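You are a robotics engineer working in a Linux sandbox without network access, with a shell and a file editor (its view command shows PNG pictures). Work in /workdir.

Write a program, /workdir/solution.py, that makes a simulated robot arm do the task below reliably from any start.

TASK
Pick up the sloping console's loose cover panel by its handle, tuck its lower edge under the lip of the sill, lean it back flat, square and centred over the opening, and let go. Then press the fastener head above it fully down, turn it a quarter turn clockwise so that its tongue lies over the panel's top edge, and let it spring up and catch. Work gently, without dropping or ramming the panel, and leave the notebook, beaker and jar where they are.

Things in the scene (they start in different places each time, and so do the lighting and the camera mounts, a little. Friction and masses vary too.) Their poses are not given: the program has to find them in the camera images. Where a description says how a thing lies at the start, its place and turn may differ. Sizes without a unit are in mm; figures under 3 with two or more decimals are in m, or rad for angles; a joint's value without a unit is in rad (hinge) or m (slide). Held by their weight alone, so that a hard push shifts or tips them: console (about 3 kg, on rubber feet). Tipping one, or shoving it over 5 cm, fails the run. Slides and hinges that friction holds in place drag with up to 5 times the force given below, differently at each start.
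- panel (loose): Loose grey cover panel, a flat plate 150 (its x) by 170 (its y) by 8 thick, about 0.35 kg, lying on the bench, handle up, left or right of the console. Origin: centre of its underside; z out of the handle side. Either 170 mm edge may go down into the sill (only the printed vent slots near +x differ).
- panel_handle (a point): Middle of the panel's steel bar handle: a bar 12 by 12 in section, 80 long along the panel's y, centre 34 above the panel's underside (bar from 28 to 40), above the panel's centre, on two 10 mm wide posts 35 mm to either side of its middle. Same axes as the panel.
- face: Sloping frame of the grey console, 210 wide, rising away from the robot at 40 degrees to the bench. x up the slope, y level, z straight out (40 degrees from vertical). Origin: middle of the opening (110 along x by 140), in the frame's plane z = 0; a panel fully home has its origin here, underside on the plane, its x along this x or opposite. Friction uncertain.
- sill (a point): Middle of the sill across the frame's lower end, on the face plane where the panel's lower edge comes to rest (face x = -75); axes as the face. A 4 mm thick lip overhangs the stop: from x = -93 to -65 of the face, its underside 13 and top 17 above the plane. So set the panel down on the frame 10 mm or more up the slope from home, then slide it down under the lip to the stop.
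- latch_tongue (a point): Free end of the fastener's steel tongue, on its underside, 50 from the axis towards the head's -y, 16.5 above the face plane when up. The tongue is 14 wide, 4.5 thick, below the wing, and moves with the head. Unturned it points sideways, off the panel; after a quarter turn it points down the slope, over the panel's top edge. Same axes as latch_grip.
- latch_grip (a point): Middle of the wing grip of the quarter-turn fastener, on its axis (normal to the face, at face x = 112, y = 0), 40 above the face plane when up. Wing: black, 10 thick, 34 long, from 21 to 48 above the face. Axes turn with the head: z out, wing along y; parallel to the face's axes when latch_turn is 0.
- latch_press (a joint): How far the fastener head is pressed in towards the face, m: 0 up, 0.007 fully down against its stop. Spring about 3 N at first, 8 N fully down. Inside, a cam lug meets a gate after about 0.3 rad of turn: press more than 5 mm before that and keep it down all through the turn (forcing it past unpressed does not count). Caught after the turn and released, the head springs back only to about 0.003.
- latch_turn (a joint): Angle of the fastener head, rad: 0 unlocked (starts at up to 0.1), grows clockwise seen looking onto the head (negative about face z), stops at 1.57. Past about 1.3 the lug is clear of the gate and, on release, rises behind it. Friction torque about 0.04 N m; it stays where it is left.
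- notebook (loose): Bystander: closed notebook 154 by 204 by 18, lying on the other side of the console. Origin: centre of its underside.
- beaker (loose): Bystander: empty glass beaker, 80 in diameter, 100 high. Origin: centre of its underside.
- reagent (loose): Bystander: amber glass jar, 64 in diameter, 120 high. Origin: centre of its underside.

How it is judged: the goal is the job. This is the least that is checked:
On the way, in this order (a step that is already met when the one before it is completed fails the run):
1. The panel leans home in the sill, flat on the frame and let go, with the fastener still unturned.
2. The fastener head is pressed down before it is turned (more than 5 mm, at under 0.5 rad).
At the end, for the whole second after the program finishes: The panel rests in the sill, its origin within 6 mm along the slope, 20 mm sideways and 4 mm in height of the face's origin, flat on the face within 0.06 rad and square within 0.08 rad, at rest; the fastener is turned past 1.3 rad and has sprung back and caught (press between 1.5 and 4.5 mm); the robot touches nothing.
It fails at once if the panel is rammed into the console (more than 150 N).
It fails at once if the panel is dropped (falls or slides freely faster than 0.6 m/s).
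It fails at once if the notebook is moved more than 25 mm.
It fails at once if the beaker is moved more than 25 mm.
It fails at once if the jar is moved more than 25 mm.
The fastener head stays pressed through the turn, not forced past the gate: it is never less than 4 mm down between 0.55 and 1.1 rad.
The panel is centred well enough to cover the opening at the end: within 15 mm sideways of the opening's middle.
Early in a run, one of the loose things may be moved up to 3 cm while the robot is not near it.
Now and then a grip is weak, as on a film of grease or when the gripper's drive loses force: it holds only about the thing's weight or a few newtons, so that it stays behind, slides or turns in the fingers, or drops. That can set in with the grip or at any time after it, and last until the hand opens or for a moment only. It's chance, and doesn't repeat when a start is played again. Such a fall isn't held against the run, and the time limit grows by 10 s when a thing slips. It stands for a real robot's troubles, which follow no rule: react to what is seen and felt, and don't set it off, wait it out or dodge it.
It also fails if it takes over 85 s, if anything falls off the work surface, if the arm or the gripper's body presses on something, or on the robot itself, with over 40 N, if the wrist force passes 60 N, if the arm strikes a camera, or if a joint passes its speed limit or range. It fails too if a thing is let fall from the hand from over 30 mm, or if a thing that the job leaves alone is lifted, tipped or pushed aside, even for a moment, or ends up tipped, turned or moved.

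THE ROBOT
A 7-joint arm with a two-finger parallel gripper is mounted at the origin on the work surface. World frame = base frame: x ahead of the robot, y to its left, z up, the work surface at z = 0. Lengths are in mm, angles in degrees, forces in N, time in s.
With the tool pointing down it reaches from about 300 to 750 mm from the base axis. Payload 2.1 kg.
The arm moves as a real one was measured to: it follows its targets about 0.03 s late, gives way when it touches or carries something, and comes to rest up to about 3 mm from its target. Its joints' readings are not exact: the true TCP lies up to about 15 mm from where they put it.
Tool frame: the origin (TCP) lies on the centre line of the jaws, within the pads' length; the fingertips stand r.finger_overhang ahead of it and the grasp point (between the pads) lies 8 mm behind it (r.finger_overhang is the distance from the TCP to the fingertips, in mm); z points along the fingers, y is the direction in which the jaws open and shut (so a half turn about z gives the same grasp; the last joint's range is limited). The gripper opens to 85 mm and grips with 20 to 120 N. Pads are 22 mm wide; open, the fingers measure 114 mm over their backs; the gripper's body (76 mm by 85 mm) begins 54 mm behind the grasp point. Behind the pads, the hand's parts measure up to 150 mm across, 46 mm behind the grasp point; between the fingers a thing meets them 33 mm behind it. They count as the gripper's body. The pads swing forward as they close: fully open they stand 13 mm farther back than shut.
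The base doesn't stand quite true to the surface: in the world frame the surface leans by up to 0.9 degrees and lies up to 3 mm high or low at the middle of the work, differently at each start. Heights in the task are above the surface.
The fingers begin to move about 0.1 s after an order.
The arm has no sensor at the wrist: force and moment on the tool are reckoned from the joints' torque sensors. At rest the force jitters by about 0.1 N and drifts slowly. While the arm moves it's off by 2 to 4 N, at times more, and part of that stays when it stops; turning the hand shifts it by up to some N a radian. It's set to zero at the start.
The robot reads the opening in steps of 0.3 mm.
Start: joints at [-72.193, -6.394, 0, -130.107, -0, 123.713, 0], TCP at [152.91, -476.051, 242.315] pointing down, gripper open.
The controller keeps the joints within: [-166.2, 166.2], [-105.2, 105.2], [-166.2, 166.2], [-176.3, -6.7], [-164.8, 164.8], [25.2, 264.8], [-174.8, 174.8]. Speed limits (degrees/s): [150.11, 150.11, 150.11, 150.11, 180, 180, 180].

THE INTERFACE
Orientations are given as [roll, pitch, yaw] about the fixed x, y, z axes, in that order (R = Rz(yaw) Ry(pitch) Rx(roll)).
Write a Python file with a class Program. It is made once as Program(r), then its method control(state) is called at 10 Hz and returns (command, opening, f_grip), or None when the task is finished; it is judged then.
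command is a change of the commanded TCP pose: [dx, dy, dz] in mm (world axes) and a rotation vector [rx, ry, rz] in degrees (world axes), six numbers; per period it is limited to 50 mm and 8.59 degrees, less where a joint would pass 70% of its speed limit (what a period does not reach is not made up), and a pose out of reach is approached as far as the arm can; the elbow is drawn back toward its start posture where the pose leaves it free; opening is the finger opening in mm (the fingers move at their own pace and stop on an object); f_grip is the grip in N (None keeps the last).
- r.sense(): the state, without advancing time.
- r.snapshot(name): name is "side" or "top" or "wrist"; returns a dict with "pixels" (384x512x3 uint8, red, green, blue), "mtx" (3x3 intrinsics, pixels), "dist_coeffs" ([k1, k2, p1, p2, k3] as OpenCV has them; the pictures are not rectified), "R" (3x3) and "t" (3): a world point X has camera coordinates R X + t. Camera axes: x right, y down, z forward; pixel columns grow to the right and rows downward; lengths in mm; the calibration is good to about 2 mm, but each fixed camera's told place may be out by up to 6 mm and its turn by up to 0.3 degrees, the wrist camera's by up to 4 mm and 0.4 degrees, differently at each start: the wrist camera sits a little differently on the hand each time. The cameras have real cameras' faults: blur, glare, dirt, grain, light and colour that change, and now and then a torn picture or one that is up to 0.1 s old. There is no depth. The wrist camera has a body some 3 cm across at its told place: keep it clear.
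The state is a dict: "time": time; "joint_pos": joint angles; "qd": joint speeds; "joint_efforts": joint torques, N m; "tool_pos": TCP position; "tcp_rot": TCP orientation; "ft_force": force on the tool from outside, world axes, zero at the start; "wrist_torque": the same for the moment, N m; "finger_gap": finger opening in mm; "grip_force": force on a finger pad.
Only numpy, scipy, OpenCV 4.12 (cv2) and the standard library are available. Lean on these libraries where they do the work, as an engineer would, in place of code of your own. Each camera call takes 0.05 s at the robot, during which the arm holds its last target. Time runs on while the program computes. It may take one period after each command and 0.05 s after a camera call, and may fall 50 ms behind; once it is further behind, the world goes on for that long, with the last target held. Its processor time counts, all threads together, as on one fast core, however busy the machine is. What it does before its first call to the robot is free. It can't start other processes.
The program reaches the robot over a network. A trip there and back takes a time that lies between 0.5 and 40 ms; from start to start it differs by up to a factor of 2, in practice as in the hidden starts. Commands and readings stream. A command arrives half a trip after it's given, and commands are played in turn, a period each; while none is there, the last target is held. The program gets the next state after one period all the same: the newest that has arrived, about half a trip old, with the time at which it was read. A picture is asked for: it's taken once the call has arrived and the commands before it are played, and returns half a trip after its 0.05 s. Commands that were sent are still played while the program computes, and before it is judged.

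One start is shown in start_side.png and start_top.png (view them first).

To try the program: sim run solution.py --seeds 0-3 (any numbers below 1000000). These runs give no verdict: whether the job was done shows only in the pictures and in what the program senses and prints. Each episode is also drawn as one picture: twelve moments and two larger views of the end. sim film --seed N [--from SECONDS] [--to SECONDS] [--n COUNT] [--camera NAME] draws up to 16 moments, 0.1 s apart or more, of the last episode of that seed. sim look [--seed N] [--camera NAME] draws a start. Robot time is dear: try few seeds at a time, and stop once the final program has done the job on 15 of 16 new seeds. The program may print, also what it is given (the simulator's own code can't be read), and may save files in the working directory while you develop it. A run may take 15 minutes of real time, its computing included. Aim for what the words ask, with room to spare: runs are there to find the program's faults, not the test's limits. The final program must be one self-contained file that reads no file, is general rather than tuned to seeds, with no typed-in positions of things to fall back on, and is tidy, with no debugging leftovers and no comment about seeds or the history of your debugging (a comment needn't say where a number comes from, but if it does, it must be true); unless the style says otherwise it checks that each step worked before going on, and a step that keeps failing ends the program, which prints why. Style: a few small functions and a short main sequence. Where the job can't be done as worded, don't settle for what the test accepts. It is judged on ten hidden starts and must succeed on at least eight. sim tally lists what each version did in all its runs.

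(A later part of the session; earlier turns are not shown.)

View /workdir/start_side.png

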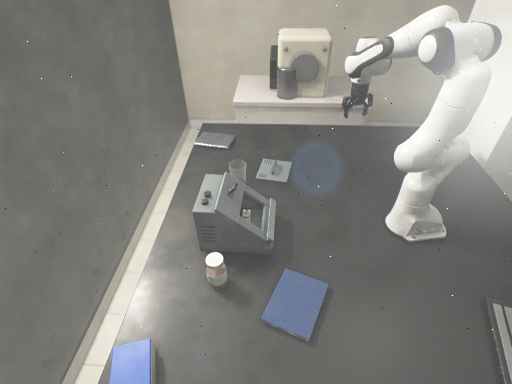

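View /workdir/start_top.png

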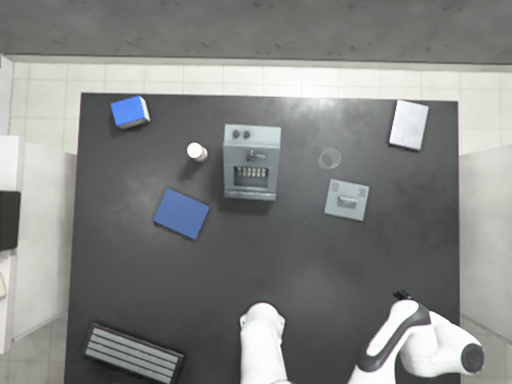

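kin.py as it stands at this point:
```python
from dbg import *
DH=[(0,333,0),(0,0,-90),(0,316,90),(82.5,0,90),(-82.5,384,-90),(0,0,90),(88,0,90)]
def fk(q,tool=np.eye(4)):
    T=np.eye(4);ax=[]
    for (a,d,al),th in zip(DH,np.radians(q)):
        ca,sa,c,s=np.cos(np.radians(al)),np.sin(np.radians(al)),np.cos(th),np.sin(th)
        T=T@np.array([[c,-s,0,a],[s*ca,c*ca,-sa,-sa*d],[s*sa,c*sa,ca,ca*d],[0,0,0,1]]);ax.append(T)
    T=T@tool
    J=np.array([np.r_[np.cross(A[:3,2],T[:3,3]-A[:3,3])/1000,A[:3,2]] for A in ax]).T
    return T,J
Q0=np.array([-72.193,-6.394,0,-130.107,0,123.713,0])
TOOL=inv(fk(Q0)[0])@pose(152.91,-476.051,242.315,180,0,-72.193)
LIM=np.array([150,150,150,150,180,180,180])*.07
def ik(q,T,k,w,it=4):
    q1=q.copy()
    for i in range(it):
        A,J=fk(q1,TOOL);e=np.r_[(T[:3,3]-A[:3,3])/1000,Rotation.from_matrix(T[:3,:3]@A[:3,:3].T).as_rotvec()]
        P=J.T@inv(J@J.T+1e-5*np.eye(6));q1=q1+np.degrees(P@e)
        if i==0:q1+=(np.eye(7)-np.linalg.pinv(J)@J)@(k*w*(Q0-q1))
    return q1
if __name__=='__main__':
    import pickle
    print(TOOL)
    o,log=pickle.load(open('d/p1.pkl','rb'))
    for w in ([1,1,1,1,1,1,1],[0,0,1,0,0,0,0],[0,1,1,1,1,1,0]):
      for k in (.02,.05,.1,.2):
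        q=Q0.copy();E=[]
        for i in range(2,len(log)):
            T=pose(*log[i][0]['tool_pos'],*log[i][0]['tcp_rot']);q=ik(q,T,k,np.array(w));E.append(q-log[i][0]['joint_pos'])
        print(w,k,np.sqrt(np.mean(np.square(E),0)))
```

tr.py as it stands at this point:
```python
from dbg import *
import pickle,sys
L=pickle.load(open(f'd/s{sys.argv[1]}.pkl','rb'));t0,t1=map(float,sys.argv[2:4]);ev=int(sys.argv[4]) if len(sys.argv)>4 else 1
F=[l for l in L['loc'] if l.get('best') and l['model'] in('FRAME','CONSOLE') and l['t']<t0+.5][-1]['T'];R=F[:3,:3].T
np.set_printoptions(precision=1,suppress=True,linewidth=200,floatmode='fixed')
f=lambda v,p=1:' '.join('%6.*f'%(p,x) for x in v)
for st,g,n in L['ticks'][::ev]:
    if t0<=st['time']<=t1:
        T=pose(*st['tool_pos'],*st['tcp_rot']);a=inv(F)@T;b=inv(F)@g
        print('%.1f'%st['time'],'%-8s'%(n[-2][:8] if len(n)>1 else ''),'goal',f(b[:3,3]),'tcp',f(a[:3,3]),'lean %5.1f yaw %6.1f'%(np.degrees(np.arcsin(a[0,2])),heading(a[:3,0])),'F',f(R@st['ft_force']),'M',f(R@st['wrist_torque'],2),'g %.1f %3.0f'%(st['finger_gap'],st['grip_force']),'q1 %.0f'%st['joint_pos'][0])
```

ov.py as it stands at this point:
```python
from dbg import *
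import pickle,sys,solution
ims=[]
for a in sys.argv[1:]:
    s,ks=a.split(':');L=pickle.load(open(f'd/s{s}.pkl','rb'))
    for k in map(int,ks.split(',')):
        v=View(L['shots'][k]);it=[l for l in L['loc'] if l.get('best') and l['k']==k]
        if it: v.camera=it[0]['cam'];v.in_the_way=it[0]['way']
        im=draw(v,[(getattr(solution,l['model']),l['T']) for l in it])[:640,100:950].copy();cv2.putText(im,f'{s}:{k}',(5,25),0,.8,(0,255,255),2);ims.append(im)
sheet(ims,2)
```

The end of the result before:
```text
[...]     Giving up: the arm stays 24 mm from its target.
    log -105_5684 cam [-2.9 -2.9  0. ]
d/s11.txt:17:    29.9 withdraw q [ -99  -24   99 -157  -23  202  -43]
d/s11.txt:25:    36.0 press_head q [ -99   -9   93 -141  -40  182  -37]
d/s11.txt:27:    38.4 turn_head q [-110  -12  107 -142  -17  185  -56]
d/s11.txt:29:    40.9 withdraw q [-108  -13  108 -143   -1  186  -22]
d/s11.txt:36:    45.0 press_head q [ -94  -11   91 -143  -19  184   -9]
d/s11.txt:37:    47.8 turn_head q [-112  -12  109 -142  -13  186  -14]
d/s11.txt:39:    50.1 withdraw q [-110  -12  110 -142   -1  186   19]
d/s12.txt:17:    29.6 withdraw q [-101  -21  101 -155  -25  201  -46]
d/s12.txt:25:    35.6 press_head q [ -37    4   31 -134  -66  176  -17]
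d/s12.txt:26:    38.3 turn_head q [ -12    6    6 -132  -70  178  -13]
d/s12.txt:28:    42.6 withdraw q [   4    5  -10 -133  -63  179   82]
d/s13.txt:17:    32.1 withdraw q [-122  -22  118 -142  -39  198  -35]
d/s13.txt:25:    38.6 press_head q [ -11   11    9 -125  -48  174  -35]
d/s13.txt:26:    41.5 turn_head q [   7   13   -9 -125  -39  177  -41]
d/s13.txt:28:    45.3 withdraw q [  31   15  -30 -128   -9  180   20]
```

```bash
cd /workdir; cat > t.py <<'E'
from kin import *
import pickle
L=pickle.load(open('d/s10.pkl','rb'))
for st,g,n in L['ticks'][::2]:
    if st['time']>29: print('%.1f'%st['time'],st['joint_pos'].round(),change(pose(*st['tool_pos'],*st['tcp_rot']),g).round(1))
W=np.array([0,1,1,1,1,1,0])
for k,it in ((.05,4),(.055,4),(.06,4),(.065,4)):
  E=[]
  for s in (3,5,8,10,12,13):
    L=pickle.load(open(f'd/s{s}.pkl','rb'));K=L['ticks'];e=[]
    for i in range(0,len(K)-16,8):
        q=K[i][0]['joint_pos']
        for j in range(i+1,i+16): q=ik(q,pose(*K[j][0]['tool_pos'],*K[j][0]['tcp_rot']),k,W,it)
        e.append(np.abs(q-K[j][0]['joint_pos']).max())
    E.append(np.percentile(e,[50,90]).round(1))
  print(k,*E)
E
python3 t.py; python3 tr.py 11 36 42 2;  python3 tr.py 12 35.6 43.5 2
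```

```text
29.0 [  17.   10.  -13. -149.   29.  201. -105.] [-0.7  0.  -2.2  0.   0.3 -0. ]
29.2 [  17.   10.  -13. -149.   29.  201. -105.] [-0.7  0.  -2.2  0.   0.3  0. ]
29.4 [  17.   10.  -14. -149.   29.  201. -104.] [-0.9  0.3 -2.5  0.1  0.3  0. ]
29.6 [  18.   10.  -14. -149.   29.  201. -104.] [-5.9  1.4  2.7  0.1  0.4  0. ]
29.8 [  20.    8.  -16. -150.   32.  200. -107.] [-14.    3.7  11.5   0.1   0.5   0.1]
30.0 [  28.    3.  -20. -151.   46.  199. -120.] [-13.1   3.4   9.2   0.2   0.7   0.1]
30.2 [  32.   -1.  -20. -149.   67.  198. -138.] [-5.7  1.   2.4 -0.   0.5  0. ]
30.4 [  31.   -2.  -18. -148.   77.  198. -149.] [-1.4 -0.1 -2.5  0.   0.3  0.1]
30.6 [  30.   -2.  -16. -147.   79.  198. -150.] [-0.5  0.2 -3.5 -0.   0.3  0.1]
30.8 [  28.   -2.  -15. -147.   79.  198. -150.] [ 4.  -1.9  6.4  0.2  0.1  0.1]
31.0 [  27.   -2.  -14. -143.   93.  198. -166.] [10.1 -3.3 13.7  0.4  0.2  0.4]
31.2 [  34.   -1.  -23. -139.  101.  196. -175.] [ 7.4 -2.  18.   0.1  1.6  0.6]
31.4 [  49.   -2.  -38. -139.  100.  196. -175.] [11.5 -4.6 28.1  0.6  1.9  0.2]
31.6 [  61.   -3.  -50. -138.   99.  196. -175.] [10.2 -2.1 26.8  0.3  2.5  0.1]
31.8 [  74.   -4.  -63. -139.   97.  198. -174.] [ 9.4 -3.2 24.4  0.4  2.7 -0. ]
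32.0 [  74.   -4.  -64. -139.   97.  198. -174.] [10.3 -1.1 24.7  0.3  2.6  0.2]
32.2 [  74.   -4.  -64. -139.   97.  198. -174.] [10.1 -2.1 24.7  0.3  2.6  0. ]
32.4 [  77.   -5.  -67. -139.   97.  199. -174.] [ 1.   0.8  2.8  0.4  0.5 -0. ]
32.6 [  96.  -19.  -81. -137.   90.  212. -175.] [ 1.8 -6.   4.  -0.1  1.5  0.2]
32.8 [  97.  -20.  -83. -138.   89.  212. -175.] [ 5.8  0.7 18.5  0.2  2.3  0.2]
33.0 [  99.  -20.  -83. -137.   90.  213. -174.] [ 7.4 -8.1 20.1  0.6  2.4  0.4]
33.2 [  99.  -20.  -84. -137.   90.  213. -175.] [ 6.3 -4.8 20.9  0.3  2.3  0.5]
33.4 [  99.  -20.  -84. -137.   90.  213. -175.] [ 0.4 -0.3  1.2  0.   0.1  0. ]
33.6 [  99.  -20.  -84. -137.   90.  213. -175.] [ 2.9 -2.6  9.8  0.1  1.1  0.2]
33.8 [  99.  -20.  -84. -137.   90.  213. -175.] [ 5.8 -5.6 18.8  0.3  2.1  0.4]
34.0 [  99.  -20.  -84. -137.   90.  214. -175.] [ 6.8 -6.4 21.4  0.4  2.2  0.4]
34.2 [  99.  -20.  -84. -137.   90.  214. -175.] [ 6.8 -6.4 21.6  0.4  2.2  0.5]
34.4 [  99.  -20.  -84. -137.   90.  214. -175.] [ 1.5 -1.4  4.7  0.1  0.5  0.1]
34.6 [  99.  -20.  -84. -137.   90.  214. -175.] [ 4.9 -4.5 15.3  0.2  1.5  0.3]
34.8 [ 100.  -21.  -84. -137.   90.  214. -175.] [ 7.1 -6.4 22.   0.3  2.1  0.5]
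35.0 [ 100.  -21.  -84. -137.   90.  214. -175.] [ 7.2 -6.5 22.3  0.3  2.1  0.5]
35.2 [ 100.  -21.  -84. -137.   90.  214. -175.] [0. 0. 0. 0. 0. 0.]
0.05 [1.5 4.7] [0.9 3.2] [0.8 2.4] [ 0.8 10. ] [0.7 2.9] [0.8 2.4]
0.055 [1.3 5.8] [0.6 2.7] [0.6 2.1] [ 0.7 10.3] [0.6 2.7] [0.6 2.1]
0.06 [1.2 7. ] [0.3 1.7] [0.4 1.9] [ 0.4 10.6] [0.4 2.3] [0.4 1.8]
0.065 [1.4 8.1] [0.2 1.3] [0.3 2.4] [ 0.3 10.8] [0.5 2.4] [0.3 1.6]
36.2 wait     goal  113.0   -4.5   37.8 tcp  112.9   -4.7   37.8 lean  -0.2 yaw   89.5 F   -3.7    1.2    5.0 M  -0.02   2.09  -0.00 g 17.1   3 q1 -98
36.4 feel     goal  113.0   -4.5   36.6 tcp  109.7   -4.0   37.3 lean  -0.4 yaw   89.5 F   -3.6    2.9    2.2 M  -0.06   1.44   0.05 g 10.9   1 q1 -97
36.6 feel     goal  113.0   -4.5   34.2 tcp  109.9   -4.1   36.1 lean  -0.5 yaw   89.5 F   -5.5    3.1    5.3 M  -0.01   2.02   0.02 g 10.9   2 q1 -98
36.8 feel     goal  113.0   -4.5   31.8 tcp  109.8   -4.1   33.7 lean  -0.4 yaw   89.5 F   -5.3    2.4    5.5 M   0.01   2.03   0.02 g 10.9   2 q1 -100
37.0 feel     goal  113.0   -4.5   29.4 tcp  109.7   -4.1   31.3 lean  -0.4 yaw   89.5 F   -6.3    2.0    5.1 M   0.04   1.94   0.10 g 10.9   2 q1 -102
37.2 feel     goal  113.0   -4.5   27.0 tcp  109.6   -4.1   29.0 lean  -0.4 yaw   89.5 F   -5.1    2.8    6.0 M   0.12   1.83   0.05 g 10.9   2 q1 -104
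37.4 feel     goal  113.0   -4.5   24.6 tcp  109.5   -4.2   26.6 lean  -0.4 yaw   89.5 F   -4.0    3.2    7.9 M   0.00   1.97  -0.03 g 10.9   2 q1 -106
37.6 feel     goal  113.0   -4.5   22.2 tcp  109.5   -4.2   24.3 lean  -0.4 yaw   89.5 F   -5.0    2.4    9.6 M  -0.05   2.06   0.01 g 10.9   3 q1 -108
37.8 wait     goal  113.0   -4.5   21.0 tcp  109.6   -4.2   22.3 lean  -0.4 yaw   89.5 F   -8.4    1.0   23.4 M  -0.66   2.83   0.06 g 10.9  11 q1 -110
38.0 wait     goal  113.0   -4.5   21.0 tcp  110.1   -4.2   21.9 lean  -0.3 yaw   89.5 F   -7.0   -0.2   21.8 M  -0.48   2.79   0.04 g 10.9  10 q1 -110
38.2 wait     goal  113.0   -4.5   21.0 tcp  110.3   -4.2   21.7 lean  -0.3 yaw   89.4 F   -4.0    2.2   11.7 M  -0.19   1.89  -0.09 g 9.0  62 q1 -110
38.4 turn_hea goal  113.0   -4.5   21.0 tcp  110.4   -4.2   21.6 lean  -0.3 yaw   89.4 F   -7.0    2.3   17.9 M  -0.27   2.52  -0.05 g 9.0  64 q1 -110
38.6 turn_hea goal  113.0   -4.5   20.9 tcp  110.6   -4.3   21.7 lean  -0.3 yaw   84.7 F   -5.9    0.6   15.2 M  -0.01   2.29   0.20 g 9.0  63 q1 -110
38.8 turn_hea goal  113.0   -4.5   20.8 tcp  110.7   -4.3   21.6 lean  -0.4 yaw   78.7 F   -5.9    1.4   17.4 M  -0.16   2.31   0.19 g 9.0  63 q1 -109
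39.0 turn_hea goal  113.0   -4.5   20.8 tcp  110.9   -4.4   21.6 lean  -0.3 yaw   72.7 F   -6.0    2.0   16.9 M  -0.26   2.28   0.21 g 9.0  63 q1 -109
39.2 turn_hea goal  113.0   -4.5   20.8 tcp  111.0   -4.5   21.6 lean  -0.3 yaw   66.7 F   -6.7    1.5   17.1 M  -0.28   2.20   0.26 g 9.0  63 q1 -109
39.4 turn_hea goal  113.0   -4.5   20.8 tcp  111.1   -4.5   21.6 lean  -0.3 yaw   60.7 F   -5.5    0.7   18.0 M  -0.24   2.17   0.20 g 9.0  63 q1 -109
39.6 turn_hea goal  113.0   -4.5   20.8 tcp  111.2   -4.6   21.6 lean  -0.3 yaw   54.7 F   -5.0    0.1   18.7 M  -0.24   2.12   0.16 g 9.0  63 q1 -109
39.8 turn_hea goal  113.0   -4.5   20.8 tcp  111.2   -4.7   21.6 lean  -0.2 yaw   48.7 F   -6.1    1.4   17.1 M  -0.36   2.11   0.25 g 9.0  64 q1 -108
40.0 wait     goal  113.0   -4.5   20.8 tcp  111.3   -4.7   21.6 lean  -0.2 yaw   43.0 F   -5.7    1.0   18.1 M  -0.40   2.01   0.23 g 9.0  64 q1 -108
40.2 wait     goal  113.0   -4.5   20.8 tcp  111.2   -4.6   21.6 lean  -0.2 yaw   42.1 F   -5.8   -0.6   18.9 M  -0.92   2.12   0.23 g 9.0  65 q1 -108
40.4 relax    goal  112.4   -4.5   21.1 tcp  111.2   -4.6   21.6 lean  -0.2 yaw   42.1 F   -5.9   -0.2   19.4 M  -0.95   2.15   0.24 g 9.0  65 q1 -108
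40.6 relax    goal  111.2   -4.6   21.6 tcp  111.1   -4.6   21.7 lean  -0.1 yaw   42.1 F   -3.7    1.7   15.6 M  -0.56   1.68   0.22 g 9.0  64 q1 -108
40.8 wait     goal  111.2   -4.6   21.6 tcp  111.0   -4.6   21.8 lean  -0.1 yaw   42.1 F   -2.0    1.5    8.9 M  -0.33   1.11   0.18 g 9.0  63 q1 -108
41.0 wait     goal  111.2   -4.6   21.6 tcp  110.9   -4.6   21.8 lean  -0.1 yaw   42.1 F   -1.5    1.5    8.5 M  -0.29   1.11   0.16 g 9.0  63 q1 -108
41.2 wait     goal  111.2   -4.6   21.6 tcp  107.1    0.5   21.9 lean  -0.3 yaw   42.1 F   -0.1    1.9    1.7 M   0.28   1.01  -0.05 g 34.7   0 q1 -108
41.4 follow   goal  111.2   -4.5   29.3 tcp  111.9   -7.0   21.8 lean   0.0 yaw   42.1 F   -0.0    1.3    1.1 M  -0.03   0.90   0.04 g 40.0   0 q1 -108
41.6 follow   goal  111.3   -4.5   50.1 tcp  112.6   -4.8   32.6 lean   0.3 yaw   42.2 F   -0.6    2.0    0.8 M   0.02   0.90   0.07 g 40.0   0 q1 -99
41.8 follow   goal  111.3   -4.4   68.7 tcp  112.3   -3.5   54.2 lean   0.1 yaw   42.1 F    0.7    1.5    1.5 M   0.03   0.92   0.01 g 40.0   0 q1 -79
42.0 follow   goal  111.4   -4.4   79.6 tcp  111.8   -3.9   70.9 lean   0.0 yaw   42.0 F   -0.7    2.4    0.8 M  -0.05   0.91   0.10 g 40.0   0 q1 -64
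35.7 wait     goal  109.7    0.7   37.1 tcp  109.6    0.8   36.8 lean  -0.2 yaw   85.0 F    1.7    1.0    2.1 M  -0.07   1.70  -0.29 g 28.0   0 q1 -36
35.9 wait     goal  109.7    0.7   37.1 tcp  109.9    0.8   36.7 lean  -0.2 yaw   85.0 F    1.4   -0.0    1.8 M   0.13   1.65  -0.11 g 10.9   0 q1 -33
36.1 feel     goal  109.7    0.7   34.7 tcp  109.9    0.8   36.5 lean  -0.2 yaw   85.0 F    1.5    0.6    2.3 M   0.06   1.64  -0.19 g 10.9   0 q1 -31
36.3 feel     goal  109.7    0.7   32.3 tcp  109.8    0.3   35.4 lean  -0.2 yaw   85.1 F    0.8    2.2    2.1 M  -0.36   1.44  -0.41 g 10.9   0 q1 -28
36.5 feel     goal  109.7    0.7   29.9 tcp  109.7    0.4   32.5 lean  -0.2 yaw   85.1 F    1.8    0.3    2.6 M   0.14   1.81  -0.18 g 10.9   0 q1 -26
36.7 feel     goal  109.7    0.7   27.5 tcp  109.9    0.4   30.5 lean  -0.2 yaw   85.1 F    1.0   -0.6    3.8 M   0.08   1.85  -0.09 g 10.9   1 q1 -24
36.9 feel     goal  109.7    0.7   25.1 tcp  109.8    0.4   29.0 lean  -0.1 yaw   85.1 F    0.3   -0.5    4.1 M  -0.12   1.34  -0.04 g 10.9   2 q1 -22
37.1 feel     goal  109.7    0.7   22.7 tcp  109.9    0.3   26.9 lean  -0.1 yaw   85.1 F    1.1   -0.2    8.5 M   0.02   2.19  -0.21 g 10.9   3 q1 -21
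37.3 feel     goal  109.7    0.7   20.3 tcp  109.9    0.3   24.9 lean  -0.1 yaw   85.1 F    1.2   -1.0    9.8 M   0.12   2.33  -0.11 g 10.9   3 q1 -19
37.5 feel     goal  109.7    0.7   17.9 tcp  109.9    0.3   23.6 lean  -0.0 yaw   85.1 F   -1.1   -1.7   15.5 M  -0.24   2.24  -0.04 g 10.9   7 q1 -17
37.7 wait     goal  109.7    0.7   16.7 tcp  109.9    0.3   23.4 lean   0.1 yaw   85.1 F   -1.9   -2.3   20.6 M  -0.29   2.75  -0.03 g 10.9   9 q1 -16
37.9 wait     goal  109.7    0.7   16.7 tcp  110.0    0.4   23.4 lean   0.1 yaw   85.1 F   -3.2   -2.5   23.5 M  -0.42   2.88  -0.03 g 10.9  11 q1 -15
38.1 wait     goal  109.7    0.7   16.7 tcp  110.1    0.4   23.4 lean   0.2 yaw   85.1 F   -5.1   -2.3   25.6 M  -0.67   2.72  -0.06 g 9.0  72 q1 -14
38.3 turn_hea goal  109.5    0.7   16.8 tcp  110.1    0.4   23.4 lean   0.2 yaw   85.1 F   -5.6   -2.7   27.0 M  -0.66   2.80   0.00 g 9.0  72 q1 -12
38.5 turn_hea goal  109.4    0.7   17.1 tcp  110.2    0.4   23.5 lean   0.2 yaw   80.2 F   -4.3   -2.2   26.8 M  -0.54   2.98   0.00 g 9.0  72 q1 -11
38.7 turn_hea goal  109.2    0.7   17.2 tcp  110.2    0.4   23.5 lean   0.2 yaw   74.2 F   -4.5   -1.5   25.4 M  -0.67   2.61  -0.05 g 9.0  71 q1 -10
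38.9 turn_hea goal  109.1    0.6   17.4 tcp  110.2    0.4   23.6 lean   0.2 yaw   68.2 F   -2.9   -3.9   25.4 M   0.01   2.81   0.14 g 9.0  71 q1 -8
39.1 turn_hea goal  109.1    0.6   17.4 tcp  110.3    0.4   23.6 lean   0.2 yaw   62.2 F   -3.3   -1.7   23.6 M  -0.61   2.44  -0.10 g 9.0  71 q1 -7
39.3 turn_hea goal  109.0    0.6   17.5 tcp  110.3    0.4   23.6 lean   0.2 yaw   56.2 F   -3.7   -2.4   24.1 M  -0.34   2.30   0.05 g 9.0  71 q1 -6
39.5 turn_hea goal  108.9    0.6   17.5 tcp  110.4    0.4   23.6 lean   0.2 yaw   50.2 F   -3.5   -2.6   23.9 M  -0.29   2.23   0.05 g 9.0  71 q1 -5
39.7 turn_hea goal  108.9    0.6   17.5 tcp  110.4    0.3   23.6 lean   0.2 yaw   44.2 F   -3.5   -0.9   24.4 M  -0.57   2.16  -0.07 g 9.0  71 q1 -4
39.9 turn_hea goal  108.9    0.6   17.5 tcp  110.2    1.8   23.3 lean   0.2 yaw   38.2 F   -1.2   -0.8   16.6 M   0.30   1.76  -0.11 g 17.1   8 q1 -3
40.1 turn_hea goal  108.9    0.6   17.4 tcp  110.9    2.1   23.4 lean   0.2 yaw   32.2 F   -2.0    0.6   16.2 M   0.69   0.75   0.35 g 17.1   7 q1 -2
40.3 turn_hea goal  108.9    0.6   17.3 tcp  111.6    2.1   23.4 lean   0.3 yaw   26.2 F   -2.0    0.0   15.5 M   0.51   0.61   0.39 g 17.1   8 q1 -1
40.5 turn_hea goal  108.9    0.6   17.2 tcp  111.8    2.0   23.3 lean   0.3 yaw   20.2 F   -0.5   -1.1   15.2 M   0.44   1.00   0.08 g 17.1   8 q1 -0
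40.7 turn_hea goal  108.9    0.6   17.2 tcp  112.0    1.8   23.3 lean   0.3 yaw   14.2 F   -1.8    1.1   17.1 M  -0.00   0.85   0.28 g 17.1   9 q1 1
40.9 turn_hea goal  108.9    0.6   17.2 tcp  112.2    1.6   23.3 lean   0.3 yaw    8.2 F   -2.7    1.3   17.3 M  -0.09   0.51   0.51 g 17.1   9 q1 1
41.1 turn_hea goal  108.9    0.6   17.2 tcp  112.3    1.4   23.3 lean   0.3 yaw    2.2 F   -1.5    0.3   17.7 M   0.07   0.68   0.28 g 17.1   9 q1 2
41.3 turn_hea goal  108.9    0.6   17.2 tcp  112.4    1.2   23.3 lean   0.3 yaw   -3.8 F    0.1    0.3   16.0 M  -0.38   1.10   0.04 g 17.1   9 q1 3
41.5 turn_hea goal  108.9    0.6   17.2 tcp  112.5    1.0   23.3 lean   0.3 yaw   -9.8 F   -2.1   -1.4   18.9 M   0.32   0.32   0.29 g 17.1   9 q1 3
41.7 wait     goal  108.9    0.6   17.2 tcp  112.5    0.7   23.3 lean   0.3 yaw  -15.7 F    1.0   -1.1   18.0 M  -0.17   0.78  -0.01 g 17.1  10 q1 4
41.9 wait     goal  108.9    0.6   17.2 tcp  112.6    0.6   23.3 lean   0.3 yaw  -16.8 F   -1.0   -1.7   18.2 M  -0.03   0.14   0.30 g 17.1  10 q1 4
42.1 relax    goal  110.1    0.6   19.2 tcp  112.6    0.6   23.3 lean   0.3 yaw  -16.8 F   -1.3   -1.6   18.1 M  -0.03   0.11   0.34 g 17.1  10 q1 4
42.3 relax    goal  112.6    0.6   23.3 tcp  113.0    0.6   23.6 lean   0.2 yaw  -16.8 F   -2.5   -1.2   12.6 M   0.06   0.70   0.21 g 17.1   7 q1 4
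42.5 wait     goal  112.6    0.6   23.3 tcp  113.2    0.8   24.5 lean  -0.1 yaw  -16.8 F   -2.7   -1.5    8.7 M   0.07   0.73   0.18 g 17.1   5 q1 4
42.7 wait     goal  112.6    0.6   23.3 tcp  113.2    0.7   24.7 lean  -0.1 yaw  -16.8 F   -2.7   -2.0    8.8 M   0.37   0.64   0.09 g 17.1   5 q1 4
42.9 follow   goal  112.6    0.6   25.3 tcp  113.9    4.3   25.1 lean  -0.0 yaw  -16.7 F    0.0   -0.7    0.5 M   0.45   0.86  -0.19 g 39.8   0 q1 4
43.1 follow   goal  112.7    0.6   40.3 tcp  113.7    0.7   25.8 lean  -0.1 yaw  -16.8 F   -1.2   -0.9   -0.9 M   0.22   0.64   0.06 g 40.0   0 q1 4
43.3 follow   goal  112.7    0.6   66.3 tcp  115.0    1.7   45.3 lean   0.0 yaw  -16.9 F   -1.7   -1.1   -0.7 M   0.27   0.57   0.08 g 40.0   0 q1 4
43.5 follow   goal  112.8    0.7   81.3 tcp  114.9    1.3   72.5 lean   0.1 yaw  -16.9 F    0.2    0.1   -0.9 M  -0.20   1.15  -0.08 g 40.0   0 q1 4
```

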